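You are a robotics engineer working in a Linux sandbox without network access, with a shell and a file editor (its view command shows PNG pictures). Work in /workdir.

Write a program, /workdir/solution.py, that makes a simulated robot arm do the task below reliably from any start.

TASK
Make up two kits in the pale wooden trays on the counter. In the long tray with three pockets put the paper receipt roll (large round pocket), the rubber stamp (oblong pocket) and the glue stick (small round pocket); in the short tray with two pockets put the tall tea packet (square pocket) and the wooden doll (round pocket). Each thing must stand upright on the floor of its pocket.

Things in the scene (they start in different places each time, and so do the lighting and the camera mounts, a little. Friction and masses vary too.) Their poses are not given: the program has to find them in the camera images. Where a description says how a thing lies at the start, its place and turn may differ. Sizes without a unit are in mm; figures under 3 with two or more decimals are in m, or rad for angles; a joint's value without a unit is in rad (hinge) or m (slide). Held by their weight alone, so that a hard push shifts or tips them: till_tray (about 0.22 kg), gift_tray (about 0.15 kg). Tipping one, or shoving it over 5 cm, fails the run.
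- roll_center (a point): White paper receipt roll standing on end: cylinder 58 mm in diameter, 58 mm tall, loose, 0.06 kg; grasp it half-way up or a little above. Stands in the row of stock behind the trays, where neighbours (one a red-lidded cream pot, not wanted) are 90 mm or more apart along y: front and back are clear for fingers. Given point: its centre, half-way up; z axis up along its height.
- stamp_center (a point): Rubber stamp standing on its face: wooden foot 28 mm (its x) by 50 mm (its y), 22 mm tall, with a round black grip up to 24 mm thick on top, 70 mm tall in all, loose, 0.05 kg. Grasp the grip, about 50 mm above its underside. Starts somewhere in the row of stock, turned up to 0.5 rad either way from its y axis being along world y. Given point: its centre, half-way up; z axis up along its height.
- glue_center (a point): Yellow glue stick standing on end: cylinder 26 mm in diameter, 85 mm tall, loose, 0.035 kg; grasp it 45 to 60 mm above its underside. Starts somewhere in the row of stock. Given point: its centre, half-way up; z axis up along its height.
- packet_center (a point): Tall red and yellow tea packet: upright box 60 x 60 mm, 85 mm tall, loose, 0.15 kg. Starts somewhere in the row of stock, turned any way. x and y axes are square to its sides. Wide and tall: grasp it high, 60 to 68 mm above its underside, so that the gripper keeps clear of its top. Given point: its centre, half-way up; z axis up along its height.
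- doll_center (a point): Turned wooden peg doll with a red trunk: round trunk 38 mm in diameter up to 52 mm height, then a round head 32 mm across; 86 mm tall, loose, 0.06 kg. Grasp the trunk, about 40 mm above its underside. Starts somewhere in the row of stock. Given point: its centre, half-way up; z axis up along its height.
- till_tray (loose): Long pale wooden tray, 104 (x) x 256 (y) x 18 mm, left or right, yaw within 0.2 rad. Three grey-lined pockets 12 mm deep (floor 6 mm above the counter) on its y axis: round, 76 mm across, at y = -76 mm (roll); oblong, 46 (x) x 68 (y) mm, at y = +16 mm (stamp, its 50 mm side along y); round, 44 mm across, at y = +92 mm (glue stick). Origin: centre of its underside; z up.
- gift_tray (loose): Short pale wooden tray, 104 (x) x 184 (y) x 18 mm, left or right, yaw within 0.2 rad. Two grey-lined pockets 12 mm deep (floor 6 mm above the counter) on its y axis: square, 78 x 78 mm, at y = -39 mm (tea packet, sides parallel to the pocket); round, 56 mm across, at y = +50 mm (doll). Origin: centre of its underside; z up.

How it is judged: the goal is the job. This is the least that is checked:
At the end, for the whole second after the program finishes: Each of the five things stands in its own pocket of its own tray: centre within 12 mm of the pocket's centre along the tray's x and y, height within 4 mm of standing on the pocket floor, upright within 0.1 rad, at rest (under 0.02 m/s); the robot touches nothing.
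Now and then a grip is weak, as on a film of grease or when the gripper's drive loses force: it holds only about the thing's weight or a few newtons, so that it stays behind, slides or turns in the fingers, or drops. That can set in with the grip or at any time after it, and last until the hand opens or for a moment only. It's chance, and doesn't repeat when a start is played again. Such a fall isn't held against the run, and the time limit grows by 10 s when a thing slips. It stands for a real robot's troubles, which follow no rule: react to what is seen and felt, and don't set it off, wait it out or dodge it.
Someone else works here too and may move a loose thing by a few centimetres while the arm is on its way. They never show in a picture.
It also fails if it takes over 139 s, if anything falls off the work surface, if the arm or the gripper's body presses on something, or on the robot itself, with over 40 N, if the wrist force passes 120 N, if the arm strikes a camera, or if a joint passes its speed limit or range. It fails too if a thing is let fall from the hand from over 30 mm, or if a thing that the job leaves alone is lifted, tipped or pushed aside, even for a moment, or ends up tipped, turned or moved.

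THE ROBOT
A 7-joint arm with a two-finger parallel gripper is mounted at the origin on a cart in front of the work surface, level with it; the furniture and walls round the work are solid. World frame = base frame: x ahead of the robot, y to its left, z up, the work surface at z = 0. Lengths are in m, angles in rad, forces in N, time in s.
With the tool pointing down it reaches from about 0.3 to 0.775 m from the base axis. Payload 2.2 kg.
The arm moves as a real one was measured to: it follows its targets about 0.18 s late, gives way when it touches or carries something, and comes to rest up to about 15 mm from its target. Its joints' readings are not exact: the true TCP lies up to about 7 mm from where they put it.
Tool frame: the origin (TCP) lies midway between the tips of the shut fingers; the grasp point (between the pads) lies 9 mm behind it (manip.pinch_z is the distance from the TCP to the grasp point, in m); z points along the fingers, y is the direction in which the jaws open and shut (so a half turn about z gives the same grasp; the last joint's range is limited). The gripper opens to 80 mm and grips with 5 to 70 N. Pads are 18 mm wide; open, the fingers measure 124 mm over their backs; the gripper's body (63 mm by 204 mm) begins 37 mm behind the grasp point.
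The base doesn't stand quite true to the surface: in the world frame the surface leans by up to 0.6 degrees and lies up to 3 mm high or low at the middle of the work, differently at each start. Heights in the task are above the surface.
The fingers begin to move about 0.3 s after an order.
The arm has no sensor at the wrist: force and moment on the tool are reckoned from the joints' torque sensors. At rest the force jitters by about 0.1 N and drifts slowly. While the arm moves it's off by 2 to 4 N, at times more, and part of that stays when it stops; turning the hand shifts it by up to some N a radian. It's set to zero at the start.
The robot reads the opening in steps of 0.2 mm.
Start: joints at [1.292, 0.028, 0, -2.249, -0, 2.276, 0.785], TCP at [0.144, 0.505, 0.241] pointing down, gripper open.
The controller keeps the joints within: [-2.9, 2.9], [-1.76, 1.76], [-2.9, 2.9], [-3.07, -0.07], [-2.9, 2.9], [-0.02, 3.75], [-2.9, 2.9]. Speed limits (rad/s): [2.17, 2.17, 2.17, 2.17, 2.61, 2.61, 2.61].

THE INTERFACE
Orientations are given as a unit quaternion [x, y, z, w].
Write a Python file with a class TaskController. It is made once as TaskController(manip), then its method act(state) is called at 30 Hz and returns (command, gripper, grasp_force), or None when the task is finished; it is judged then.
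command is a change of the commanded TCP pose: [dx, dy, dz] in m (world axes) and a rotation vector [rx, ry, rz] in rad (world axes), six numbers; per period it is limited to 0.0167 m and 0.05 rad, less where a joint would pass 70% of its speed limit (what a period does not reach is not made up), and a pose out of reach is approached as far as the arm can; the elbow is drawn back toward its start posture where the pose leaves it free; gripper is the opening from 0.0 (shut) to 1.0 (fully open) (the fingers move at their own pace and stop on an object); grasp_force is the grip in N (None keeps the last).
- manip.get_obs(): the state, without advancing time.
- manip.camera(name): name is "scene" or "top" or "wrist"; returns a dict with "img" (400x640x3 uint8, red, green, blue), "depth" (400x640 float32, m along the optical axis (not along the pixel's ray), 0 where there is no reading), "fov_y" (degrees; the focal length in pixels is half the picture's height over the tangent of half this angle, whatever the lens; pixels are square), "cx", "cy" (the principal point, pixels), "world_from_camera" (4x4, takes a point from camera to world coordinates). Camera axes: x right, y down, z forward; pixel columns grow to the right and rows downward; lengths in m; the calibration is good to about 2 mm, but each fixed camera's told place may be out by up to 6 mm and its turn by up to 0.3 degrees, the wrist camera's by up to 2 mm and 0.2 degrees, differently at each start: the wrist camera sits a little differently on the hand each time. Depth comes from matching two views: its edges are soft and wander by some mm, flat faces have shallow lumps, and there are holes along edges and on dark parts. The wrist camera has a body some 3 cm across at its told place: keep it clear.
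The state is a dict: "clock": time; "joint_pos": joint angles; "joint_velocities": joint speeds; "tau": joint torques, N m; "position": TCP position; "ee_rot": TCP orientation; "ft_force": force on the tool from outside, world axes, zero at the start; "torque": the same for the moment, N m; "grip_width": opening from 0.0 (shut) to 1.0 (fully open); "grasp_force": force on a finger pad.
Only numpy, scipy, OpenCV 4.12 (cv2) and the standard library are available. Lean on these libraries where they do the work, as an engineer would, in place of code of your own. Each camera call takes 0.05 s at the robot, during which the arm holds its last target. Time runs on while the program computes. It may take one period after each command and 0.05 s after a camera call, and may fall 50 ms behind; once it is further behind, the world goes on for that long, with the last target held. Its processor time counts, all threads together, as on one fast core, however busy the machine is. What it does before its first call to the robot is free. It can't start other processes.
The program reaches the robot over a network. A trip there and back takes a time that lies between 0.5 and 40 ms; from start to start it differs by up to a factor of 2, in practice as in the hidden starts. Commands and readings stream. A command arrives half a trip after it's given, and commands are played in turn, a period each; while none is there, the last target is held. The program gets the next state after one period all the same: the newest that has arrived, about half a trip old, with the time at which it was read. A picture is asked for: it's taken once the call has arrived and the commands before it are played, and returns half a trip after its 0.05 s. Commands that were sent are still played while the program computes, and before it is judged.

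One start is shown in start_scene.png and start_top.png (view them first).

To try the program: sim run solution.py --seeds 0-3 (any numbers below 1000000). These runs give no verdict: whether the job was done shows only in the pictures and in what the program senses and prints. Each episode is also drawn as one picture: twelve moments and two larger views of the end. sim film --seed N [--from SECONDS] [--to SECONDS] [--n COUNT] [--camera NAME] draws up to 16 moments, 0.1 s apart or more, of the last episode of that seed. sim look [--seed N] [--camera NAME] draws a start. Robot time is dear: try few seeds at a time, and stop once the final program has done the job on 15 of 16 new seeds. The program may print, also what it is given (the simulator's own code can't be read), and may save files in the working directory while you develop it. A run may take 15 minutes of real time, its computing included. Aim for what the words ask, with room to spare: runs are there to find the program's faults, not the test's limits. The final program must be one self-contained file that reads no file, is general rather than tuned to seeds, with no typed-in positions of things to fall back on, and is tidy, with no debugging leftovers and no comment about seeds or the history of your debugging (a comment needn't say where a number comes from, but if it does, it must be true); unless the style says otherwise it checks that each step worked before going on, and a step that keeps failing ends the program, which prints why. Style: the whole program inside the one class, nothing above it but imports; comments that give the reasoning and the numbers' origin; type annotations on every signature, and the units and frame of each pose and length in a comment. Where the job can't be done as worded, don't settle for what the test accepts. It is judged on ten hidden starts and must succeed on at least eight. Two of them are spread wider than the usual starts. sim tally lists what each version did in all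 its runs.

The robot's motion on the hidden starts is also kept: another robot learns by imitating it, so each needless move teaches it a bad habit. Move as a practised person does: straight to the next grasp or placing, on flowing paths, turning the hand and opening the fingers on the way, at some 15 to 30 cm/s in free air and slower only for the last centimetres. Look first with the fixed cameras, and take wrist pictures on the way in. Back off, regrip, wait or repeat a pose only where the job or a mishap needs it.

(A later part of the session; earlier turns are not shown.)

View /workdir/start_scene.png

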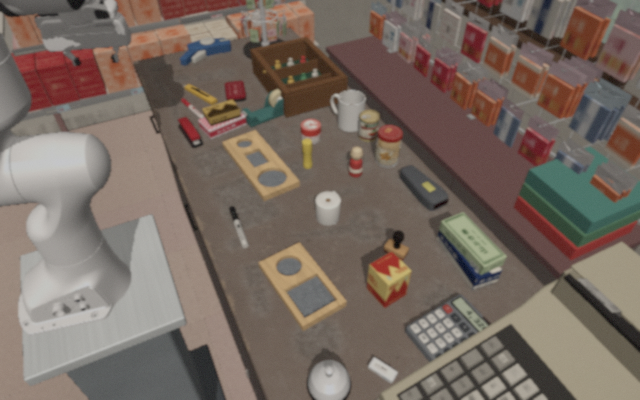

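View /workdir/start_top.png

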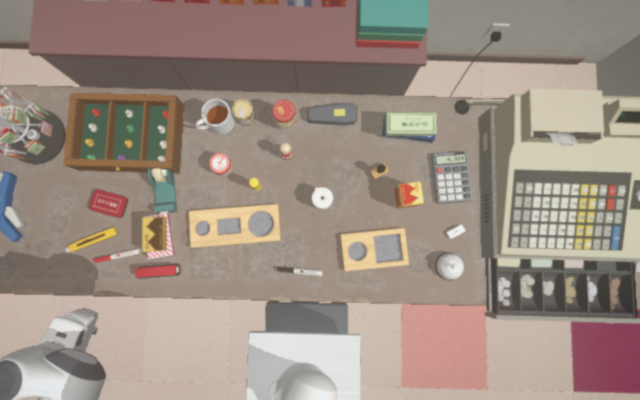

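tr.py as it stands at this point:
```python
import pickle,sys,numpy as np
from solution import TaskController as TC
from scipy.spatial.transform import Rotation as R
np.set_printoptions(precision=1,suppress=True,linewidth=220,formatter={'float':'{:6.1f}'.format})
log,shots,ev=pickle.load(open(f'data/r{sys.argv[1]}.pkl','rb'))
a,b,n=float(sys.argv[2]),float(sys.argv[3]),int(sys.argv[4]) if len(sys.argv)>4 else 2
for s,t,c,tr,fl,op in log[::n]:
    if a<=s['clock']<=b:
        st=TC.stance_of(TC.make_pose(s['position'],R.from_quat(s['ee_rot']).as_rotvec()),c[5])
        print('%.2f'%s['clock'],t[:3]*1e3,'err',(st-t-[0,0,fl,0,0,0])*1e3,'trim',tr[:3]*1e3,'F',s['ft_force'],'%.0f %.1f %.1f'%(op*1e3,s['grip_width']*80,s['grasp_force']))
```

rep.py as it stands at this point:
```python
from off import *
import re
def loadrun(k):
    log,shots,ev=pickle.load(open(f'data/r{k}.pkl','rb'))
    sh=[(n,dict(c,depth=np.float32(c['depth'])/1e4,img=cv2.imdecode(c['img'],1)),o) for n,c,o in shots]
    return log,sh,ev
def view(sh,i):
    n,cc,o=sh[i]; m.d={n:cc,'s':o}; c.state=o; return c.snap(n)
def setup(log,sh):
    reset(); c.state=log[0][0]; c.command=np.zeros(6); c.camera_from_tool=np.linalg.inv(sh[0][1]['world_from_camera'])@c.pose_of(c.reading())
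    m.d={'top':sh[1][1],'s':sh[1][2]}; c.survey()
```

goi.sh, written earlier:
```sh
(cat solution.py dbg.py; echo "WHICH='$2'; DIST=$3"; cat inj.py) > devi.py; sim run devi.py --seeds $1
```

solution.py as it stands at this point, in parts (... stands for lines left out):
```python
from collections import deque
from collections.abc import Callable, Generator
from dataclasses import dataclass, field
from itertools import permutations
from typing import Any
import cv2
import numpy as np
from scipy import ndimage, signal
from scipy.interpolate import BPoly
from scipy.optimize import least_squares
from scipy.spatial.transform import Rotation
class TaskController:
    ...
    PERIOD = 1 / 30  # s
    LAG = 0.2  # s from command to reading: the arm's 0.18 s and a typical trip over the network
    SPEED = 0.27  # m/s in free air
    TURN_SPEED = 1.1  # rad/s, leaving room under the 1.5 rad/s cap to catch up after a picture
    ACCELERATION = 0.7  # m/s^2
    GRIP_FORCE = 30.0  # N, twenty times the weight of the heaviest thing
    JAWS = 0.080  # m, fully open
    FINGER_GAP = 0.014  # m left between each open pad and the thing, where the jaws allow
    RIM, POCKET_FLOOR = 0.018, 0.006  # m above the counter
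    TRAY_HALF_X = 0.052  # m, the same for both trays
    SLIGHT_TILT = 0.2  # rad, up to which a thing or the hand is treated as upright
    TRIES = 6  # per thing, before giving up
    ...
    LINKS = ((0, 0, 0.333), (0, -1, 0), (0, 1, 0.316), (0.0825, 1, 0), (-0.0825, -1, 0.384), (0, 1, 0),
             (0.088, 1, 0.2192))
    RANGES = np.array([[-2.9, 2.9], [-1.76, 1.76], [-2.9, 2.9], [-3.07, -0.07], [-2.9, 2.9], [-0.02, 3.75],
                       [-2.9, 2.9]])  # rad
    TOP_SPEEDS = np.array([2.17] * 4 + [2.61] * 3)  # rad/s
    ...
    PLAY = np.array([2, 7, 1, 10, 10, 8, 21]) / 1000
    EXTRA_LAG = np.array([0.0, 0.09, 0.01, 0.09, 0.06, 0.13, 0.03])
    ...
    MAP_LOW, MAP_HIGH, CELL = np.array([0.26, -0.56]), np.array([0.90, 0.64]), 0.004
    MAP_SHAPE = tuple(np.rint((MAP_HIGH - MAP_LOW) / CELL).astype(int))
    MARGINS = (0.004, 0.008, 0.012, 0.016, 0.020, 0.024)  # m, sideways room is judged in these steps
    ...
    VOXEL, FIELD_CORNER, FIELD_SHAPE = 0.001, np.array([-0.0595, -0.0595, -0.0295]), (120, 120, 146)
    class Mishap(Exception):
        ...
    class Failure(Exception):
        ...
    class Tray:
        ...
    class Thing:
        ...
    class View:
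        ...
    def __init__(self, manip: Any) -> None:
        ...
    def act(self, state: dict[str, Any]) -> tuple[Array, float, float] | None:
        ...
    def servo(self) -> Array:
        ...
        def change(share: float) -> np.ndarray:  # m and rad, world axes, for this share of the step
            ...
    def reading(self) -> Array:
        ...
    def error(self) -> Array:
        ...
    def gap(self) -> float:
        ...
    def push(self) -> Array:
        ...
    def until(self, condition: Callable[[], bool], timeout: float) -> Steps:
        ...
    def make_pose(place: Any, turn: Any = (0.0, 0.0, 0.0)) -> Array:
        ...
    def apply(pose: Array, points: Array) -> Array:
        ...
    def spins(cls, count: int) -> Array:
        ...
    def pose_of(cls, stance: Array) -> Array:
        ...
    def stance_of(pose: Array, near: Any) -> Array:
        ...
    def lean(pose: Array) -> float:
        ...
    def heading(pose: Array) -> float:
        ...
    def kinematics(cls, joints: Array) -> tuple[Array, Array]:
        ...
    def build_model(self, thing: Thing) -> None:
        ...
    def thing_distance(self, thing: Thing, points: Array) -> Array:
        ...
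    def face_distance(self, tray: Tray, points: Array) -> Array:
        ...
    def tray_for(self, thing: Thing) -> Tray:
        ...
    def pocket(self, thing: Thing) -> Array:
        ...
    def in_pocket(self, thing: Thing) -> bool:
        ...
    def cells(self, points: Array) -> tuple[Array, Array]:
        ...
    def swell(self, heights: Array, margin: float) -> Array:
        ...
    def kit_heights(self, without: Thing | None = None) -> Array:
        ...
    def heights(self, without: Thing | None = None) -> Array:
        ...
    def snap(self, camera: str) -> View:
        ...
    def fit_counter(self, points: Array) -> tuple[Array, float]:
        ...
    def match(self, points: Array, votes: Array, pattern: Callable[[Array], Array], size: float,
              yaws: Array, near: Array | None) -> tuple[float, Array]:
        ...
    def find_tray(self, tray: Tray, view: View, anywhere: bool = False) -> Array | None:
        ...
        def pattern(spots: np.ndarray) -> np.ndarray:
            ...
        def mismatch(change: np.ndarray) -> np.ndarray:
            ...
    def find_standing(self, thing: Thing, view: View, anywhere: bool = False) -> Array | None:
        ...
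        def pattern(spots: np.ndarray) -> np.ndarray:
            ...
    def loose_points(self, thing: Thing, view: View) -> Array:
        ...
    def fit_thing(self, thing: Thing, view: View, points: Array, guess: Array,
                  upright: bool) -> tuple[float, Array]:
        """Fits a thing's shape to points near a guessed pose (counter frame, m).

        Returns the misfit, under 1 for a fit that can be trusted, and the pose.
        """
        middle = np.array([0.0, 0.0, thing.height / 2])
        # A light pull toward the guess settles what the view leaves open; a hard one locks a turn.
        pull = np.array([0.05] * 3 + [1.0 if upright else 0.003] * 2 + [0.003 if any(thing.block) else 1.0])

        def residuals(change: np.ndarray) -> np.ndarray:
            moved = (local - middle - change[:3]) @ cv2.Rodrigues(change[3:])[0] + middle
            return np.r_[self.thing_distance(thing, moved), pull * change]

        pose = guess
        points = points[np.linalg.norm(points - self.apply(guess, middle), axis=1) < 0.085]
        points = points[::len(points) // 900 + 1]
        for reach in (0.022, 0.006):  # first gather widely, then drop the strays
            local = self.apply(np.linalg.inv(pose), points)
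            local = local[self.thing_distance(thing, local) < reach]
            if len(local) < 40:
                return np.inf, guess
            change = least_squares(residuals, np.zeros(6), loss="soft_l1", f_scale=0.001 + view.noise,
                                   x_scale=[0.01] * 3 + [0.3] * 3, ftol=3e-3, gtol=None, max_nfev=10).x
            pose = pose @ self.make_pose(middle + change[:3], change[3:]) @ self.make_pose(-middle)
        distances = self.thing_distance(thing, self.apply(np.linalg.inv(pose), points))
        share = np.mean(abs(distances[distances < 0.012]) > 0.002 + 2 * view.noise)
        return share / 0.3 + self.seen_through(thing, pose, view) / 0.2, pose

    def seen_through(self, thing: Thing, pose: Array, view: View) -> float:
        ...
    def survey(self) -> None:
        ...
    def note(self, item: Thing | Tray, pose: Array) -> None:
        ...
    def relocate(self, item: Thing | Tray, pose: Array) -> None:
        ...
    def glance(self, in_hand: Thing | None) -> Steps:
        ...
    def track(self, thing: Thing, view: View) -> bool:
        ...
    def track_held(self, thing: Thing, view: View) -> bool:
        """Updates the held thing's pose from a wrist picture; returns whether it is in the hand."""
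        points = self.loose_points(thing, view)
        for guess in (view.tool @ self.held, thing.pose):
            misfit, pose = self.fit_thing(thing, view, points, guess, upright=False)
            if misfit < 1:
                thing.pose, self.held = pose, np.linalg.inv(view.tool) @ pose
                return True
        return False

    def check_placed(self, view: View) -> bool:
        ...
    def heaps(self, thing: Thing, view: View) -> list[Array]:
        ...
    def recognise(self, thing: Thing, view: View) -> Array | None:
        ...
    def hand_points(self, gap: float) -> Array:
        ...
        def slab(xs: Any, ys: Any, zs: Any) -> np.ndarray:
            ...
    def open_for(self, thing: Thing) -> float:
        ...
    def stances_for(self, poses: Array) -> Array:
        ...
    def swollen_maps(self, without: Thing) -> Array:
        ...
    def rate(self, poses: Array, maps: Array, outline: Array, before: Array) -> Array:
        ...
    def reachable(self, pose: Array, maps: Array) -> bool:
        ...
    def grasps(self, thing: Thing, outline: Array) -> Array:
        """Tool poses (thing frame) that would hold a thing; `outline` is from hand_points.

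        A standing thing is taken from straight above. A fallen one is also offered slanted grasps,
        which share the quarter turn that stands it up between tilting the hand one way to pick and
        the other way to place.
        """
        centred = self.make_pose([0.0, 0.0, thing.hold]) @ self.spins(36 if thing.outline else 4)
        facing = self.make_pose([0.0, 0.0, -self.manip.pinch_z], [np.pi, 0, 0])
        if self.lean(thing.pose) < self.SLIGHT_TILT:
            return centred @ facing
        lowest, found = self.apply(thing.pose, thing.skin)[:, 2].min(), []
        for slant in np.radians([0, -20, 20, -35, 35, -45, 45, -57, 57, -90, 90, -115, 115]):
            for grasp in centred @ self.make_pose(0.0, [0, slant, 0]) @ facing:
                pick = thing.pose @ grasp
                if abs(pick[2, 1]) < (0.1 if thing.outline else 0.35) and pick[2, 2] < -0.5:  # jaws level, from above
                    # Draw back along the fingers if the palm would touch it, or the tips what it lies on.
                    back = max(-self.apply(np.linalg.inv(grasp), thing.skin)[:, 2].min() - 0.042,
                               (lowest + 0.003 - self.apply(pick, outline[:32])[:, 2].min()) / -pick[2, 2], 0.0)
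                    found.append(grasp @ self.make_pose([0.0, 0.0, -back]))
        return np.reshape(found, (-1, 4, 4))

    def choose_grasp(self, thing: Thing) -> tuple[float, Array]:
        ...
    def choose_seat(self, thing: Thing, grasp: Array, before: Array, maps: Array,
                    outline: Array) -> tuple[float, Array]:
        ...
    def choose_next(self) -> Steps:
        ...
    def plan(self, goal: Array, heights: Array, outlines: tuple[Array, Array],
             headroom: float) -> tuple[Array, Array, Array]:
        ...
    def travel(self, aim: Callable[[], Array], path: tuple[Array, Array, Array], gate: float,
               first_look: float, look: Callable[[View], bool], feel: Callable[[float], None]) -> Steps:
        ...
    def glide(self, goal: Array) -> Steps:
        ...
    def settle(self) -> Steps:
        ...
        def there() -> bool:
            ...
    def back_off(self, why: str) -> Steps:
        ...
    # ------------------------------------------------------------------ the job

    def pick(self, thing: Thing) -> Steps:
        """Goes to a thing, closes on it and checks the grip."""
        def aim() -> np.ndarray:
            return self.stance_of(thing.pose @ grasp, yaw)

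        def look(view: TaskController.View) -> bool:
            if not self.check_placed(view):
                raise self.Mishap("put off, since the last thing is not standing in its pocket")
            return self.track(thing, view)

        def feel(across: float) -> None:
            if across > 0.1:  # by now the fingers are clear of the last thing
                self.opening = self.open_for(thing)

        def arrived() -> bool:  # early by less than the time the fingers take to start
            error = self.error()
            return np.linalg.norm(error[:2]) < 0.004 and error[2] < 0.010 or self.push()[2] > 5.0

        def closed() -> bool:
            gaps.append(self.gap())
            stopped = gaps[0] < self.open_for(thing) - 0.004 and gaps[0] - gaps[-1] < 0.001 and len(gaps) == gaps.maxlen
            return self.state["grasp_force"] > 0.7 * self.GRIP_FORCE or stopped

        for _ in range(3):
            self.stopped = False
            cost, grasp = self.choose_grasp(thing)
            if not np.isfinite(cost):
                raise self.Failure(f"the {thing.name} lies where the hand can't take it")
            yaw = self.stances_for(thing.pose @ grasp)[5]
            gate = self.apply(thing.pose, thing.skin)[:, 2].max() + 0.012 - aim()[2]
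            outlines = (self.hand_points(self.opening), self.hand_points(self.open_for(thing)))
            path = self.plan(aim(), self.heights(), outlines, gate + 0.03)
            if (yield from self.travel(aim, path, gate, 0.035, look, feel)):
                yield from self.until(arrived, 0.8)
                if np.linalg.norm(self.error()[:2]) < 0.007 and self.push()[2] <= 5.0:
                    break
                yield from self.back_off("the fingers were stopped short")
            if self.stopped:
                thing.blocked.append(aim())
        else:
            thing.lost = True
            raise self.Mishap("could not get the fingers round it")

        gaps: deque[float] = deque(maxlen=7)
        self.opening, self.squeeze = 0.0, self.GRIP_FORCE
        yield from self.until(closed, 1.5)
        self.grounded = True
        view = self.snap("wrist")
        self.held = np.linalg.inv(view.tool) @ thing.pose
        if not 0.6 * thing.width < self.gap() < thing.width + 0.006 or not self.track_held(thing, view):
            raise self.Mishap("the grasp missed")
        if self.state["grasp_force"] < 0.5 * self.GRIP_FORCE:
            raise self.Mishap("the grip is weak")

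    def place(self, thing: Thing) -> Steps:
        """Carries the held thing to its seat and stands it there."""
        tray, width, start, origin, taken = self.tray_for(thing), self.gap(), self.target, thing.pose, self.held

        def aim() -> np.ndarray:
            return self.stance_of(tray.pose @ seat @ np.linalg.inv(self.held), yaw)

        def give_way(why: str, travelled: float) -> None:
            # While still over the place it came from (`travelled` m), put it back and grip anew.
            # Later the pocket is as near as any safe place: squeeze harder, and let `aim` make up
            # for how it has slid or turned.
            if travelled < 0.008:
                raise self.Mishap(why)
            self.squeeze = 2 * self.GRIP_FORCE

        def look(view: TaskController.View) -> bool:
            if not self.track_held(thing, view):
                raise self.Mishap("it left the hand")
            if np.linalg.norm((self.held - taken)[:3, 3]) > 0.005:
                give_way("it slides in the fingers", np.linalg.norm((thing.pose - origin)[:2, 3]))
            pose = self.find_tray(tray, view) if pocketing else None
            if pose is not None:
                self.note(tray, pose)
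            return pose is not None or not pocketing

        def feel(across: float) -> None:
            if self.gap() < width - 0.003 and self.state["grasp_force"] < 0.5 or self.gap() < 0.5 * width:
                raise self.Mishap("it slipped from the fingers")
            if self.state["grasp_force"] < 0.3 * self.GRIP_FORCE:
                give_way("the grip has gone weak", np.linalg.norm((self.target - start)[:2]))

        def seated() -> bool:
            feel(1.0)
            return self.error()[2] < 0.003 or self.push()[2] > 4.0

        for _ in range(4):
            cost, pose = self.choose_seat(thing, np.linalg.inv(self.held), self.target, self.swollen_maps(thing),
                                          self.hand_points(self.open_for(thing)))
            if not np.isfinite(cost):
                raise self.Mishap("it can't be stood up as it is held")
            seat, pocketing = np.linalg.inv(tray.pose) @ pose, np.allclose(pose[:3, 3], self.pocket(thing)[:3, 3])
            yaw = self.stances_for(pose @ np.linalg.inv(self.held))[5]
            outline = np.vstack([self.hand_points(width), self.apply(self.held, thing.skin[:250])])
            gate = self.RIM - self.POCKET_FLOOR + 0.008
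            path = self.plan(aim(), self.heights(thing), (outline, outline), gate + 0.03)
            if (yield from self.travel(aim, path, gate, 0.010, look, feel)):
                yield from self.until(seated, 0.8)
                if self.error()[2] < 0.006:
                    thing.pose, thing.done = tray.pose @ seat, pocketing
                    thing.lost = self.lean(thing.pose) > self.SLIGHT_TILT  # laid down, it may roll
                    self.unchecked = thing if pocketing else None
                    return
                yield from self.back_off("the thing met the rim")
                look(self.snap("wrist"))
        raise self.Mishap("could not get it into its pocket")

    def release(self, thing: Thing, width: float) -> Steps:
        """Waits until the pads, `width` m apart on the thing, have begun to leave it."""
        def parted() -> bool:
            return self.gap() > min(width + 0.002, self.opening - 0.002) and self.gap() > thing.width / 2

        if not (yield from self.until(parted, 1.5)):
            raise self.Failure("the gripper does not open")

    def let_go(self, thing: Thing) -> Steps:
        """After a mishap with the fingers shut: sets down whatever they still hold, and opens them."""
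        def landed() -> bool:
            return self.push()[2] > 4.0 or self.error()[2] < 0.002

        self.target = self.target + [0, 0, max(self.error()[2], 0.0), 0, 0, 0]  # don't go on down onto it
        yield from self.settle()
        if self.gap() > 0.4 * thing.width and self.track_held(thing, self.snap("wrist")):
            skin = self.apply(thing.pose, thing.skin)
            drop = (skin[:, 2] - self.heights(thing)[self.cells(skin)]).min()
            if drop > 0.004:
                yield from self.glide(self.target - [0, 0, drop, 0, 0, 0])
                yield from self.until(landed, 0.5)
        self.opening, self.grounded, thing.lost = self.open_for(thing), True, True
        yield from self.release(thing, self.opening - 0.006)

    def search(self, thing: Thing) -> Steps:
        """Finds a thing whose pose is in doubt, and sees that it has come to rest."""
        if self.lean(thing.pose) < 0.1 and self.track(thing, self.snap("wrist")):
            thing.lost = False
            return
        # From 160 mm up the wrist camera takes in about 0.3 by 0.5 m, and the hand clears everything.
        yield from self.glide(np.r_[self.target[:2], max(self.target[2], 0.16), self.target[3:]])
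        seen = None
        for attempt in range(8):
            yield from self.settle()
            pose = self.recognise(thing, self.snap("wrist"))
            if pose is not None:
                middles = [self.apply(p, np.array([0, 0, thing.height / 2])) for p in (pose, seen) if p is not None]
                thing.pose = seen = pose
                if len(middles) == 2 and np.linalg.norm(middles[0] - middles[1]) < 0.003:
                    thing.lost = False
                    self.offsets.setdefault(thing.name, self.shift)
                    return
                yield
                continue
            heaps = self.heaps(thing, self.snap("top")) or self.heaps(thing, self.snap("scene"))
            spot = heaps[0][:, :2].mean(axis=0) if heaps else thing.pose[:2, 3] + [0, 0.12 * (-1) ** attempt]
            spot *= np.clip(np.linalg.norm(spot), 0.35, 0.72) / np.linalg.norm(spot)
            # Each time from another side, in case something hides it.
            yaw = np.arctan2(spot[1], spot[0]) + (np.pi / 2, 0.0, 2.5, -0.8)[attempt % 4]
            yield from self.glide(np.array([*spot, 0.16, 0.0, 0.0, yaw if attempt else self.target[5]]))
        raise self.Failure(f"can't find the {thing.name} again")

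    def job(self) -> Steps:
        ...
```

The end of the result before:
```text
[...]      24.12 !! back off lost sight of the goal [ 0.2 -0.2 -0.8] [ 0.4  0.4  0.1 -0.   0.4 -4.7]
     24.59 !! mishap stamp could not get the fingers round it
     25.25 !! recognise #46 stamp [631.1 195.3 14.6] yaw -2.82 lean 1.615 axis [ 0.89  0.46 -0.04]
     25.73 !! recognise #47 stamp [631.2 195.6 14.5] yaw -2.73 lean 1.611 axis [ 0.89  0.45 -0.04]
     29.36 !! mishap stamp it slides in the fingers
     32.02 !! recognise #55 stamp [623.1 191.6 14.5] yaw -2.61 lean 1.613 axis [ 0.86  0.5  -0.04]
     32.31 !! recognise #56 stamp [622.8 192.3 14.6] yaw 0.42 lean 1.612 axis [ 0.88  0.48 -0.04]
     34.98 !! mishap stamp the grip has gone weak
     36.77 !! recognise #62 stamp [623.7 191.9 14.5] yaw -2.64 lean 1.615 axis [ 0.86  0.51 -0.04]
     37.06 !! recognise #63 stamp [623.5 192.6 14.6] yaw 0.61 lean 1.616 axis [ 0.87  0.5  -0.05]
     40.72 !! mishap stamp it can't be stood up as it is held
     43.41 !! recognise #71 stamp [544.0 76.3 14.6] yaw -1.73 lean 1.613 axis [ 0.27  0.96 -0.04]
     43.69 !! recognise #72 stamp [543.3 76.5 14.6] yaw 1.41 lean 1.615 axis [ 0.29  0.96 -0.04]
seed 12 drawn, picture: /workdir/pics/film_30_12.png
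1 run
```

```bash
cd /workdir; awk '$1>13.5 && $1<16.5 || $1>25' data/e18.txt | cut -c1-150; python3 tr.py 18 34.3 35.2 2;  python3 tr.py 18 39.3 41 2; cat > pic.py <<'E'
from rep import *
log,sh,ev=loadrun(int(sys.argv[1])); ims=[sh[int(i)][1]['img'][...,::-1] for i in sys.argv[2:]]
while len(ims)%2: ims.append(ims[-1]*0)
cv2.imwrite('a.png',np.vstack([np.hstack(ims[i:i+2]) for i in range(0,len(ims),2)]))
E
python3 pic.py 18 24 25 52 53 68 69
```

View /workdir/a.png

```text
 13.81    fit #24 stamp 3.65 thru 0.62 [639.0 138.5 74.2] yaw 2.47 lean 0.648 tool [619. 108. 115.]
 13.81    fit #24 stamp inf thru 1.00 [672.8 199.0 21.7] yaw 2.78 lean 0.026 tool [619. 108. 115.]
 13.81    held False [-1.3 -0.4 45.5] tilt 0.025 gap 30.6 F 0.0
 13.81 !! mishap stamp it left the hand
 15.12 !! relocate stamp [-29.   4.]
 15.12 PICK stamp [643.7 202.9 0.9] yaw -2.81 lean 0.026
 15.12    grasp stamp 0.28
 15.12 plan T 1.52 peak 119 goal [643. 204.  46.] [-0.03 -0.    1.55]
 15.47    fit #26 stamp 0.00 thru 0.00 [642.2 203.0 2.6] yaw -2.74 lean 0.026 tool [579.  68. 117.]
 15.79    fit #27 stamp 0.94 thru 0.17 [640.4 204.0 5.6] yaw -2.68 lean 0.027 tool [588.  90. 122.]
 16.13    fit #28 stamp 3.00 thru 0.45 [644.0 203.0 5.9] yaw -2.67 lean 0.024 tool [621. 162. 113.]
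 25.25 !! recognise #46 stamp [631.1 195.3 14.6] yaw -2.82 lean 1.615 axis [ 0.89  0.46 -0.04]
 25.73 !! recognise #47 stamp [631.2 195.6 14.5] yaw -2.73 lean 1.611 axis [ 0.89  0.45 -0.04]
 25.73 PICK stamp [631.2 195.6 14.5] yaw -2.73 lean 1.611
 25.73    grasp stamp 8.50
 25.73 plan T 1.60 peak 160 goal [681. 221.   7.] [ 0.18 -0.35  0.47]
 26.23    fit #48 stamp 0.09 thru 0.00 [631.0 195.6 14.6] yaw -2.66 lean 1.614 tool [642. 206. 160.]
 26.60    fit #49 stamp 0.12 thru 0.01 [630.7 196.7 14.6] yaw -2.61 lean 1.614 tool [659. 212. 126.]
 26.98    fit #50 stamp 0.13 thru 0.01 [629.2 198.9 14.6] yaw -2.68 lean 1.613 tool [675. 214.  76.]
 27.67    fit #51 stamp 0.05 thru 0.00 [628.9 199.4 14.8] yaw -2.65 lean 1.619 tool [675. 225.  34.]
 27.67 gate err [-4.4 -0.3] bias [ 0.8 -0.2  1.1 -0.8 -3.  -8.4]
 28.77    fit #52 stamp 0.12 thru 0.01 [628.3 200.0 14.4] yaw 2.24 lean 1.612 tool [679. 224.   7.]
 28.77    held True [ 4.4 -2.3 56.6] tilt 1.994 gap 22.8 F 30.0
 28.77 gripped err [ 0.4 -0.8  0.5 -4.7  4.  -5.8]
 28.77 PLACE stamp
 28.77 plan T 2.18 peak 78 goal [456.  81.  12.] [ 0.38 -0.02  1.51]
 29.36    fit #53 stamp 0.28 thru 0.03 [631.5 203.2 24.9] yaw 1.72 lean 1.516 tool [682. 228.  23.]
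 29.36    held True [ 4.7 -2.2 56.3] tilt 1.897 gap 22.8 F 30.0
 29.36 !! mishap stamp it slides in the fingers
 29.74    fit #54 stamp 0.12 thru 0.01 [625.8 195.5 53.5] yaw 0.90 lean 1.531 tool [676. 222.  51.]
 29.74    held True [ 5.  -1.5 56.3] tilt 1.903 gap 22.8 F 30.0
 32.02 !! recognise #55 stamp [623.1 191.6 14.5] yaw -2.61 lean 1.613 axis [ 0.86  0.5  -0.04]
 32.31 !! recognise #56 stamp [622.8 192.3 14.6] yaw 0.42 lean 1.612 axis [ 0.88  0.48 -0.04]
 32.31 PICK stamp [622.8 192.3 14.6] yaw 0.42 lean 1.612
 32.31    grasp stamp 7.78
 32.31 plan T 1.25 peak 160 goal [672. 219.   7.] [ 0.19 -0.35  0.5 ]
 32.77    fit #57 stamp 0.14 thru 0.00 [623.0 192.0 14.5] yaw 0.41 lean 1.611 tool [667. 218. 156.]
 33.24    fit #58 stamp 0.05 thru 0.00 [621.7 193.4 14.6] yaw 0.52 lean 1.610 tool [669. 216.  92.]
 33.48 gate err [-7.1 -3.9] bias [-0.  -0.7  1.2 -4.6  1.3 -9.6]
 33.86    fit #59 stamp 0.01 thru 0.00 [620.8 193.9 14.8] yaw 1.66 lean 1.619 tool [671. 222.  30.]
 34.81    fit #60 stamp 0.08 thru 0.00 [620.4 193.6 14.5] yaw -0.82 lean 1.615 tool [671. 222.   9.]
 34.81    held True [-2.7  2.5 58.2] tilt 1.997 gap 22.8 F 30.0
 34.81 gripped err [1.3 0.6 1.9 6.3 7.9 9.4]
 34.81 PLACE stamp
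 34.81 plan T 2.25 peak 86 goal [453.  83.  13.] [ 0.38 -0.1   1.59]
 34.98 !! mishap stamp the grip has gone weak
 35.05    fit #61 stamp 0.08 thru 0.00 [620.2 193.6 14.4] yaw -0.82 lean 1.612 tool [671. 221.   9.]
 35.05    held True [-2.9  2.3 58.3] tilt 1.994 gap 23.8 F 2.7
 36.77 !! recognise #62 stamp [623.7 191.9 14.5] yaw -2.64 lean 1.615 axis [ 0.86  0.51 -0.04]
 37.06 !! recognise #63 stamp [623.5 192.6 14.6] yaw 0.61 lean 1.616 axis [ 0.87  0.5  -0.05]
 37.06 PICK stamp [623.5 192.6 14.6] yaw 0.61 lean 1.616
 37.06    grasp stamp 7.74
 37.06 plan T 1.26 peak 160 goal [672. 220.   7.] [ 0.19 -0.34  0.52]
 37.51    fit #64 stamp 0.09 thru 0.00 [623.3 192.8 14.6] yaw 0.55 lean 1.614 tool [664. 217. 157.]
 37.99    fit #65 stamp 0.07 thru 0.00 [622.7 193.1 14.6] yaw 0.54 lean 1.614 tool [663. 219.  93.]
 38.23 gate err [-5.9 -4.8] bias [-0.3  0.3  1.1 -1.7  5.2 -5.7]
 38.58    fit #66 stamp 0.07 thru 0.01 [621.6 193.6 14.9] yaw -0.72 lean 1.620 tool [672. 219.  30.]
 39.52    fit #67 stamp 0.07 thru 0.00 [620.8 193.8 14.5] yaw -0.85 lean 1.617 tool [671. 223.   8.]
 39.52    held True [-3.3  1.9 57.7] tilt 2.000 gap 22.6 F 30.0
 39.52 gripped err [  0.7   0.6   0.9 -12.    1.2   1.6]
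 39.52 PLACE stamp
 39.52 plan T 2.20 peak 79 goal [452.  50.  14.] [0.38 0.12 1.54]
 40.13    fit #68 stamp 0.28 thru 0.02 [623.4 196.1 30.3] yaw -0.69 lean 1.592 tool [672. 226.  25.]
 40.13    held True [-3.8  1.5 57.6] tilt 1.974 gap 22.6 F 30.0
 40.72    fit #69 stamp 0.12 thru 0.01 [548.8 127.7 74.1] yaw 1.60 lean 1.726 tool [582. 173.  61.]
 40.72    held True [-3.9  0.6 57.5] tilt 1.978 gap 22.6 F 30.0
 40.72 !! mishap stamp it can't be stood up as it is held
 41.02    fit #70 stamp 0.36 thru 0.06 [528.1 80.6 86.5] yaw 2.18 lean 1.697 tool [554. 131.  75.]
 41.02    held True [-4.   0.  57.5] tilt 1.972 gap 22.6 F 30.0
 43.41 !! recognise #71 stamp [544.0 76.3 14.6] yaw -1.73 lean 1.613 axis [ 0.27  0.96 -0.04]
 43.69 !! recognise #72 stamp [543.3 76.5 14.6] yaw 1.41 lean 1.615 axis [ 0.29  0.96 -0.04]
 43.69 PICK stamp [543.3 76.5 14.6] yaw 1.41 lean 1.615
 43.69    grasp stamp 23.36
 43.69 plan T 1.94 peak 160 goal [558. 126.   9.] [-0.6   0.17  1.28]
 44.17    fit #73 stamp 0.13 thru 0.01 [542.7 76.9 14.7] yaw 1.39 lean 1.615 tool [553. 128. 160.]
 44.73    fit #74 stamp 0.11 thru 0.00 [544.6 78.0 14.6] yaw 1.22 lean 1.616 tool [545. 122. 140.]
 45.31    fit #75 stamp 0.06 thru 0.00 [545.3 79.5 14.8] yaw 1.33 lean 1.620 tool [555. 129.  80.]
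 45.54 gate err [ 1.2 10.8] bias [-1.4 -1.4  0.6 -5.8  3.7  0.8]
 46.42    fit #76 stamp 0.06 thru 0.00 [544.2 80.4 14.9] yaw 1.29 lean 1.622 tool [563. 130.  22.]
 47.43    fit #77 stamp 0.06 thru 0.00 [543.9 80.6 14.8] yaw 1.39 lean 1.620 tool [560. 131.   9.]
 47.43    held True [-2.9  1.6 52.8] tilt 0.987 gap 22.6 F 30.0
 47.43 gripped err [  1.5   0.7   0.5 -10.7 -14.2 -20.1]
 47.43 PLACE stamp
 47.43 plan T 2.69 peak 121 goal [519.  82.  53.] [ 0.85 -0.5   1.02]
 48.08    fit #78 stamp 0.09 thru 0.00 [546.9 79.1 42.5] yaw 1.46 lean 1.621 tool [562. 129.  37.]
 48.08    held True [-2.8  1.5 52.9] tilt 0.984 gap 22.6 F 30.0
 48.62    fit #79 stamp 0.08 thru 0.00 [551.6 94.5 104.8] yaw -2.14 lean 1.273 tool [566. 144. 118.]
 48.62    held True [-2.9  1.5 52.8] tilt 0.981 gap 22.6 F 30.0
 49.27    fit #80 stamp 0.08 thru 0.00 [524.1 68.1 72.0] yaw -2.17 lean 0.706 tool [539. 101. 111.]
 49.27    held True [-3.   1.6 52.9] tilt 0.984 gap 22.6 F 30.0
 50.23    fit #81 stamp 0.12 thru 0.00 [501.5 95.5 43.3] yaw -2.08 lean 0.168 tool [510. 104.  95.]
 50.23    held True [-2.9  1.4 53.1] tilt 0.987 gap 22.6 F 30.0
 51.01    fit #82 stamp 0.13 thru 0.00 [517.2 76.5 12.2] yaw -2.07 lean 0.034 tool [520.  80.  65.]
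 51.01    held True [-3.1  1.4 53.1] tilt 0.987 gap 22.6 F 30.0
 51.01 gate err [ 1.1 -1.4] bias [  0.2   1.5  -0.9  -6.3  -2.  -15. ]
 51.34 placed err [  0.7  -2.7   2.9 -25.3  26.9  30.7] [0.2 0.4 0.4]
 51.42    tray long tray [411.4 -188.9 0.0] yaw 0.11 lean 0.000
 51.45    tray short tray [430.3 245.6 0.0] yaw -0.16 lean 0.000
 51.52    grasp roll 1.19
 51.55    grasp stamp 1.36
 51.58    grasp glue 0.07
 51.62    grasp doll 0.38
34.36 [ 670.0  220.8    6.9] err [  -1.6    2.8    0.0   19.5   16.8    2.4] trim [  -4.1   -2.7    0.3] F [  -2.4    1.1   -0.2] 0 51.9 0.0
34.42 [ 670.0  220.8    6.9] err [  -1.7    5.3    0.7   17.1   14.4    4.8] trim [  -4.4   -1.8    0.5] F [  -2.8   -0.7   -1.7] 0 50.4 0.0
34.49 [ 670.0  220.8    6.9] err [  -1.2    6.2    1.4   15.7   12.3    5.9] trim [  -4.5   -0.9    0.8] F [  -1.8   -0.5   -0.9] 0 45.1 0.0
34.56 [ 670.0  220.8    6.9] err [  -0.5    5.4    1.8   14.1   10.7    6.4] trim [  -4.5   -0.2    1.1] F [  -0.7    1.2   -2.7] 0 38.8 0.0
34.62 [ 670.0  220.8    6.9] err [   0.3    3.5    2.0   11.2    9.5    6.8] trim [  -4.4    0.1    1.3] F [  -2.3    2.0   -1.0] 0 32.3 0.0
34.69 [ 670.0  220.8    6.9] err [   0.9    1.8    2.0    8.5    8.6    7.4] trim [  -4.2    0.2    1.6] F [  -0.7    2.0   -0.5] 0 25.7 0.1
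34.84 [ 670.0  220.8    8.0] err [   1.2    0.7    0.9    6.2    7.9    9.9] trim [  -4.0    0.2    1.9] F [   0.0    1.5    1.0] 0 22.8 30.0
34.91 [ 670.0  220.8   10.0] err [   1.2    0.7   -1.2    6.0    7.9   10.5] trim [  -3.9    0.3    2.1] F [  -0.2    1.5    1.1] 0 22.8 30.0
34.98 [ 670.0  220.8   11.0] err [   1.3    0.6   -2.2    5.8    7.8   10.8] trim [  -3.7    0.4    2.2] F [   0.0    1.2    0.4] 52 23.3 7.1
35.12 [ 670.0  220.8   11.0] err [   1.6    0.5   -1.6    5.3    6.8   11.2] trim [  -3.4    0.5    2.2] F [  -0.7    0.7   -0.7] 52 23.8 2.6
35.18 [ 670.0  220.8   11.0] err [   1.9    0.5   -0.9    5.4    5.7   11.2] trim [  -3.2    0.6    2.2] F [  -0.7    0.8   -0.6] 52 23.8 2.6
39.31 [ 669.8  222.2    7.1] err [   2.8   -4.2    2.1  -19.4   -3.5    1.9] trim [  -4.6   -4.2    1.0] F [  -1.8    1.2    1.3] 0 35.6 0.0
39.38 [ 669.8  222.2    7.1] err [   1.8   -1.9    1.5  -16.1   -1.3    2.2] trim [  -4.4   -4.3    1.2] F [  -2.3    2.0    0.5] 0 29.1 0.0
39.44 [ 669.8  222.2    7.1] err [   0.9    0.0    0.9  -13.2    0.9    2.2] trim [  -4.3   -4.1    1.3] F [  -1.4    1.7    3.0] 0 23.0 30.1
39.58 [ 669.8  222.1    9.1] err [   0.7    0.6   -1.0  -11.7    1.3    1.0] trim [  -4.2   -4.0    1.4] F [  -1.2    1.8    1.9] 0 22.6 30.0
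39.65 [ 669.8  222.1   11.1] err [   0.7    0.6   -2.9  -11.4    1.3    0.9] trim [  -4.1   -3.9    1.5] F [  -1.6    1.7    2.0] 0 22.6 30.0
39.72 [ 669.8  222.1   14.5] err [   0.8    0.6   -6.2  -11.2    1.1    0.6] trim [  -4.0   -3.9    1.4] F [  -1.9    2.0    1.4] 0 22.6 30.0
39.78 [ 669.7  222.1   19.7] err [   1.0    0.8  -11.1  -10.7    0.6    0.1] trim [  -3.9   -3.8    1.4] F [  -2.1    2.5   -0.3] 0 22.6 30.0
39.85 [ 669.5  221.9   26.6] err [   1.6    1.3  -16.9  -10.0   -0.7   -1.1] trim [  -3.7   -3.7    1.3] F [  -2.0    1.8   -1.0] 0 22.6 30.0
39.92 [ 668.7  221.2   35.5] err [   2.7    2.6  -23.5   -9.4   -1.2   -4.6] trim [  -3.5   -3.4    1.3] F [  -1.8    2.1   -1.7] 0 22.6 30.0
39.98 [ 666.3  219.4   46.0] err [   5.6    5.3  -29.9   -9.3   -3.0  -14.6] trim [  -3.1   -3.1    1.2] F [  -3.0    1.2   -1.3] 0 22.6 30.0
40.05 [ 655.4  210.8   61.9] err [  17.0   15.1  -39.4  -12.3  -18.9  -61.4] trim [  -2.8   -2.4    1.2] F [  -2.8    1.7   -2.3] 0 22.6 30.0
40.20 [ 645.6  203.1   67.9] err [  20.9   24.6  -27.0  -13.5  -15.2  -69.5] trim [  -2.5   -2.0    1.1] F [  -1.7    2.0   -0.5] 0 22.6 30.0
40.27 [ 632.9  193.0   72.4] err [  28.7   33.6  -24.1  -17.1  -30.3 -108.5] trim [  -2.3   -1.8    1.1] F [  -1.4    2.5   -0.0] 0 22.6 30.0
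40.33 [ 619.0  182.1   75.4] err [  32.8   41.8  -22.6  -20.9  -34.9 -137.0] trim [  -2.2   -1.6    1.1] F [  -1.2    0.6   -0.7] 0 22.6 30.0
40.40 [ 604.9  171.0   77.2] err [  33.7   47.3  -21.9  -24.8  -32.7 -155.4] trim [  -2.1   -1.5    1.1] F [  -1.8    3.1   -0.2] 0 22.6 30.0
40.47 [ 590.7  159.8   78.2] err [  33.4   49.7  -21.4  -28.2  -29.5 -166.5] trim [  -2.0   -1.4    0.9] F [  -2.7    3.0   -0.8] 0 22.6 30.0
40.53 [ 576.6  148.7   78.6] err [  33.0   49.4  -20.4  -30.4  -26.6 -173.9] trim [  -1.9   -1.3   -0.1] F [  -0.6    1.6    1.6] 0 22.6 30.0
40.60 [ 555.3  132.0   78.3] err [  39.7   52.9  -18.6  -34.0  -36.8 -213.1] trim [  -1.8   -1.2   -1.8] F [  -3.1    2.0    0.4] 0 22.6 30.0
40.75 [ 555.3  132.0   78.3] err [   7.4   22.9  -15.1  -25.1   48.3  -75.2] trim [  -1.8   -1.1   -4.2] F [  -2.7    2.3   -1.7] 0 22.6 30.0
40.82 [ 555.3  132.0   78.3] err [  -3.4   11.9  -13.1  -22.0   71.9  -33.3] trim [  -1.9   -1.0   -5.3] F [  -4.6    2.7   -1.2] 0 22.6 30.0
40.88 [ 555.3  132.0   78.3] err [  -5.9    4.3   -9.6  -16.9   67.1  -11.2] trim [  -3.1   -1.0   -5.8] F [  -5.1    2.5   -1.7] 0 22.6 30.0
40.95 [ 555.3  132.0   77.6] err [  -2.6   -0.3   -4.2  -11.1   47.7   -3.7] trim [  -3.2   -1.1   -6.0] F [  -3.5    0.3    0.2] 0 22.6 30.0
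init 1.1485674381256104
```

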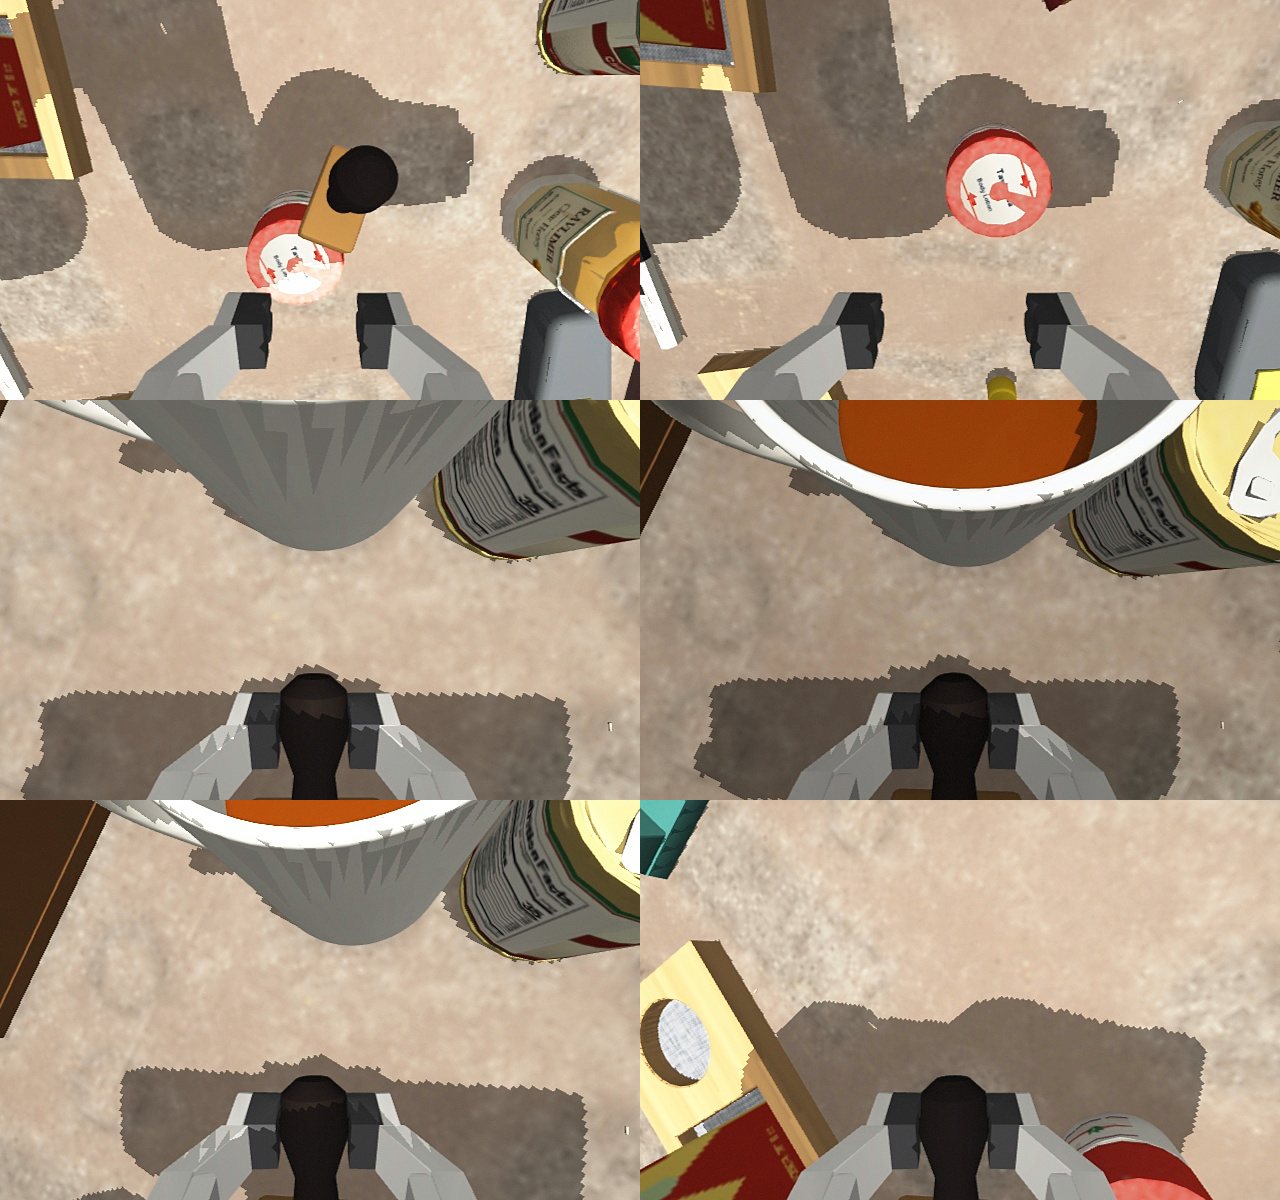

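```bash
cd /workdir; python3 - <<'E'
s=open('solution.py').read()
def rep(a,b):
    global s
    assert s.count(a)==1,(s.count(a),a)
    s=s.replace(a,b)
def span(a,b,new):
    global s
    i=s.index(a); j=s.index(b,i) if b else len(s)
    s=s[:i]+new+s[j:]
rep("pull = np.array([0.05] * 3 + [1.0 if upright else 0.003] * 2 + [0.003 if any(thing.block) else 1.0])","pull = np.array([0.1] * 3 + [1.0 if upright else 0.015] * 2 + [0.015 if any(thing.block) else 1.0])")
rep('''            if len(local) < 40:
''','''            # Only its upper part shows that a thing stands: a lying stamp has a foot too.
            if len(local) < 40 or upright and np.sum(local[:, 2] > 0.75 * thing.height) < 10:
''')
rep('''        for guess in (view.tool @ self.held, thing.pose):
''','''        # It is where it was in the hand, or has stayed behind, or has swung about the pads.
        pads = self.make_pose([0.0, 0.0, -self.manip.pinch_z])
        swings = pads @ self.make_pose(0.0, np.outer([0.6, -0.6, 1.2, -1.2], [0, 1, 0])) @ np.linalg.inv(pads)
        for guess in (view.tool @ self.held, thing.pose, *(view.tool @ swings @ self.held)):
''')
rep("lowest, found = self.apply(thing.pose, thing.skin)[:, 2].min(), []","lowest, found = max(self.apply(thing.pose, thing.skin)[:, 2].min(), 0.0), []")
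rep("(lowest + 0.003 - self.apply","(lowest + 0.0035 - self.apply")
rep("    TRIES = 6","    TRIES = 9")
rep('''        def look(view: TaskController.View) -> bool:
            if not self.check_placed(view):
                raise self.Mishap("put off, since the last thing is not standing in its pocket")
            return self.track(thing, view)
''','''        def look(view: TaskController.View) -> bool:
            nonlocal seen
            if not self.check_placed(view):
                raise self.Mishap("put off, since the last thing is not standing in its pocket")
            seen = self.track(thing, view)
            return seen
''')
span("        for _ in range(3):\n            self.stopped","        gaps: deque",'''        for attempt in range(3):
            seen, self.stopped = True, False
            cost, grasp = self.choose_grasp(thing)
            if not np.isfinite(cost):
                raise self.Failure(f"the {thing.name} lies where the hand can't take it")
            yaw = self.stances_for(thing.pose @ grasp)[5]
            gate = self.apply(thing.pose, thing.skin)[:, 2].max() + 0.012 - aim()[2]
            outlines = (self.hand_points(self.opening), self.hand_points(self.open_for(thing)))
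            path = self.plan(aim(), self.heights(), outlines, gate + 0.03)
            if (yield from self.travel(aim, path, gate, 0.035, look, feel)):
                yield from self.until(arrived, 0.8)
                if np.linalg.norm(self.error()[:2]) < 0.007 and self.push()[2] <= 5.0:
                    break
                yield from self.back_off("the fingers were stopped short")
            if self.stopped and seen:
                thing.blocked.append(aim())
            if not seen or attempt == 2:
                thing.lost = True
                raise self.Mishap("could not get the fingers round it")

''')
rep('''            if np.linalg.norm((self.held - taken)[:3, 3]) > 0.005:
''','''            pads = self.apply(np.linalg.inv([self.held, taken]), np.array([[0.0, 0.0, -self.manip.pinch_z]]))
            if np.linalg.norm(pads[0] - pads[1]) > 0.005:
''')
span("        for _ in range(4):\n            cost, pose = self.choose_seat","            outline = np.vstack",'''        for attempt in range(4):
            cost, pose = self.choose_seat(thing, np.linalg.inv(self.held), self.target, self.swollen_maps(thing),
                                          self.hand_points(self.open_for(thing)))
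            if np.isfinite(cost):  # if not, the last choice stands
                seat, pocketing = np.linalg.inv(tray.pose) @ pose, np.allclose(pose[:3, 3], self.pocket(thing)[:3, 3])
                yaw = self.stances_for(pose @ np.linalg.inv(self.held))[5]
            elif attempt == 0:
                raise self.Mishap("it can't be put anywhere as it is held")
''')
span("    def let_go(","    def search(",'''    def let_go(self, thing: Thing) -> Steps:
        """After a mishap with the fingers shut: sets down whatever they still hold, and opens them."""
        def landed() -> bool:
            return self.push()[2] > 4.0 or self.error()[2] < 0.002

        self.target = self.target + [0, 0, max(self.error()[2], 0.0), 0, 0, 0]  # don't go on down onto it
        yield from self.settle()
        if self.gap() > 0.4 * thing.width and self.state["grasp_force"] > 0.5:
            if not self.track_held(thing, self.snap("wrist")):
                thing.pose = self.pose_of(self.target) @ self.held
            skin = self.apply(thing.pose, thing.skin)
            drop = (skin[:, 2] - self.heights(thing)[self.cells(skin)]).min()
            if drop > 0.004:
                bottom, self.grounded = self.target[2] + self.error()[2] - drop, True
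                while self.target[2] > bottom and self.push()[2] < 4.0:
                    speed = min(0.12, 0.03 + 3 * (self.target[2] - bottom))
                    self.target = self.target - [0, 0, speed * self.PERIOD, 0, 0, 0]
                    yield
                yield from self.until(landed, 0.5)
                self.target = self.target + [0, 0, max(self.error()[2], 0.0), 0, 0, 0]
        self.opening, self.grounded, thing.lost = self.open_for(thing), True, True
        yield from self.release(thing, self.opening - 0.008)

''')
open('solution.py','w').write(s)
E
sh goi.sh 13-15 "glue doll" 0.004 | grep -v "^    The\|^    Backing"
```

```text
seed 13: ran (48.45 s, 2.27 s of it while the program computed)
  peaks (forces smoothed over 0.04 s; joint_speed as a share of its limit): {'wrist_N': 17.21, 'joint_speed': 0.59}; upsets: ['roll was moved 32 mm at 2.9 s']
  printed:
    Giving up: the glue is not in its pocket after 9 tries
    log 19 [('roll', False, 0), ('stamp', False, 0), ('glue', False, 10), ('packet', False, 0), ('doll', False, 0)]
    
    gates [3.7, 4.0, 4.6, 3.9, 4.0, 4.2, 1.8, 3.5, 2.5] extra [0.4, 0.8, 0.9, 0.1, 0.2, 0.1, 0.2, 0.1, 0.2]
      5.86 !! inject glue
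      6.56 !! mishap glue it left the hand
      8.42 !! recognise #13 glue [332.6 77.3 3.3] yaw 1.83 lean 1.594 axis [-0.07 -1.   -0.02]
      9.01 !! recognise #14 glue [333.1 77.4 3.5] yaw 1.89 lean 1.599 axis [-0.07 -1.   -0.03]
     12.43 !! mishap glue the grasp missed
     14.38 !! recognise #21 glue [330.9 74.5 2.2] yaw 0.38 lean 1.592 axis [-0.09 -1.   -0.02]
     14.56 !! recognise #22 glue [331.7 72.8 2.2] yaw 1.13 lean 1.591 axis [-0.1  -0.99 -0.02]
     17.81 !! mishap glue the grasp missed
     19.77 !! recognise #28 glue [334.6 78.5 2.3] yaw 1.15 lean 1.594 axis [-0.06 -1.   -0.02]
     20.16 !! recognise #29 glue [335.0 81.6 2.2] yaw 0.41 lean 1.593 axis [-0.06 -1.   -0.02]
     20.33 !! recognise #30 glue [333.2 78.6 2.3] yaw 1.16 lean 1.592 axis [-0.03 -1.   -0.02]
     20.52 !! recognise #31 glue [334.6 80.0 2.2] yaw 0.46 lean 1.591 axis [-0.05 -1.   -0.02]
     22.83 !! mishap glue the grasp missed
     25.02 !! recognise #37 glue [333.4 79.3 2.5] yaw 1.94 lean 1.598 axis [-0.03 -1.   -0.03]
     25.20 !! recognise #38 glue [336.4 78.4 2.5] yaw 1.93 lean 1.595 axis [-0.09 -1.   -0.02]
     27.55 !! mishap glue the grasp missed
     29.74 !! recognise #44 glue [335.3 78.2 1.9] yaw 1.91 lean 1.586 axis [-0.08 -1.   -0.02]
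     29.93 !! recognise #45 glue [336.5 80.7 2.0] yaw 0.39 lean 1.588 axis [-0.08 -1.   -0.02]
     32.32 !! mishap glue the grasp missed
     34.47 !! recognise #50 glue [334.5 79.2 1.9] yaw 1.92 lean 1.587 axis [-0.06 -1.   -0.02]
     34.64 !! recognise #51 glue [335.1 78.6 2.1] yaw 1.94 lean 1.590 axis [-0.06 -1.   -0.02]
     36.93 !! mishap glue the grasp missed
     39.13 !! recognise #57 glue [336.8 81.4 2.6] yaw 0.49 lean 1.598 axis [-0.09 -1.   -0.03]
     39.33 !! recognise #58 glue [334.1 81.3 2.3] yaw 0.45 lean 1.594 axis [-0.05 -1.   -0.02]
     41.58 !! mishap glue the grasp missed
     43.69 !! recognise #64 glue [336.4 80.1 2.1] yaw 1.26 lean 1.592 axis [-0.09 -1.   -0.02]
     43.88 !! recognise #65 glue [335.3 78.5 2.4] yaw 1.53 lean 1.595 axis [-0.08 -1.   -0.02]
     46.18 !! mishap glue the grasp missed
seed 14: ran (74.73 s, 1.48 s of it while the program computed)
  peaks (forces smoothed over 0.04 s; joint_speed as a share of its limit): {'wrist_N': 15.89, 'joint_speed': 0.69}
  printed:
    log 20 [('roll', True, 1), ('stamp', True, 1), ('glue', True, 2), ('packet', True, 1), ('doll', True, 4)]
     roll True [-2.0 0.1 -0.1]   stamp True [1.4 -0.6 -0.1]   packet True [0.3 -1.9 0.1]   glue True [1.7 -0.7 0.1]   doll True [0.8 -1.2 0.2] 
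    gates [5.2, 1.5, 0.4, 2.4, 2.6, 3.8, 3.0, 3.8, 3.6, 4.7, 15.8, 13.0, 0.1, 3.9, 1.7, 2.9, 1.4] extra [0.8, 0.5, 0.4, 0.2, 0.6, 0.3, 0.5, 0.5, 0.3, 0.6, 1.1, 1.2, 0.6, 0.4, 0.9, 1.2, 0.8, 0.3]
     25.85 !! inject glue
     26.38 !! mishap glue it left the hand
     28.32 !! recognise #43 glue [652.8 -191.8 0.1] yaw -2.35 lean 0.012 axis [-0.    0.01  1.  ]
     28.63 !! recognise #44 glue [653.1 -192.2 0.4] yaw -0.00 lean 0.042 axis [-0.    0.04  1.  ]
     39.42 !! inject doll
     40.34 !! mishap doll it left the hand
     42.16 !! recognise #64 doll [648.2 201.3 18.2] yaw 1.64 lean 1.607 axis [ 0.53 -0.84 -0.04]
     42.38 !! recognise #65 doll [647.9 200.6 18.2] yaw 1.19 lean 1.610 axis [ 0.54 -0.84 -0.04]
     44.83 !! back off touched something on the way [-4.  -0.7 13.9] [  6.1  -0.9  28.  -27.2  -7.   14.3]
     48.68 !! back off the fingers were stopped short [-1.3 -1.1  5.2] [ 2.6  0.3 14.  20.2 -4.3 -3.8]
     56.66 !! recognise #85 doll [375.6 175.3 18.2] yaw 2.22 lean 1.612 axis [ 0.49 -0.87 -0.04]
     57.27 !! recognise #86 doll [375.6 175.3 18.2] yaw 2.22 lean 1.611 axis [ 0.49 -0.87 -0.04]
seed 15: ran (71.28 s, 0.97 s of it while the program computed)
  peaks (forces smoothed over 0.04 s; joint_speed as a share of its limit): {'wrist_N': 4.71, 'joint_speed': 0.56}
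  printed:
    log 21 [('roll', True, 1), ('stamp', True, 2), ('glue', True, 3), ('packet', True, 1), ('doll', True, 3)]
     doll True [-0.6 -1.4 0.0]   glue True [0.6 -0.6 -0.2]   packet True [1.6 -0.3 -0.2]   roll True [0.6 -0.7 -0.3]   stamp True [-0.8 -1.8 -0.2] 
    gates [4.1, 1.7, 4.0, 5.2, 2.0, 2.3, 6.3, 10.6, 21.8, 1.9, 0.3, 3.3, 1.5, 0.7, 2.9, 3.1] extra [0.4, 0.5, 0.7, 0.7, 0.3, 0.4, -1.4, 0.8, 1.7, 1.1, 0.3, 0.6, 0.2, 0.5, 0.6, 0.4, 0.2, 0.4]
      5.56 !! inject doll
      6.39 !! mishap doll it left the hand
      8.16 !! recognise #13 doll [555.5 117.3 18.1] yaw 2.36 lean 1.609 axis [ 0.71 -0.71 -0.04]
      8.37 !! recognise #14 doll [555.7 117.4 18.1] yaw 1.96 lean 1.610 axis [ 0.7  -0.71 -0.04]
     25.83 !! inject glue
     26.32 !! slid glue 29.2
     26.62 !! mishap glue it slipped from the fingers
     28.42 !! recognise #43 glue [581.2 -98.6 12.6] yaw -0.87 lean 1.571 axis [-0.34  0.94 -0.  ]
     28.92 !! recognise #44 glue [581.4 -98.6 12.6] yaw -0.90 lean 1.571 axis [-0.35  0.94 -0.  ]
     63.23 !! mishap stamp the grip has gone weak
seed 13 drawn, picture: /workdir/pics/film_33_13.png
seed 14 drawn, picture: /workdir/pics/film_33_14.png
seed 15 drawn, picture: /workdir/pics/film_33_15.png
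3 run
```

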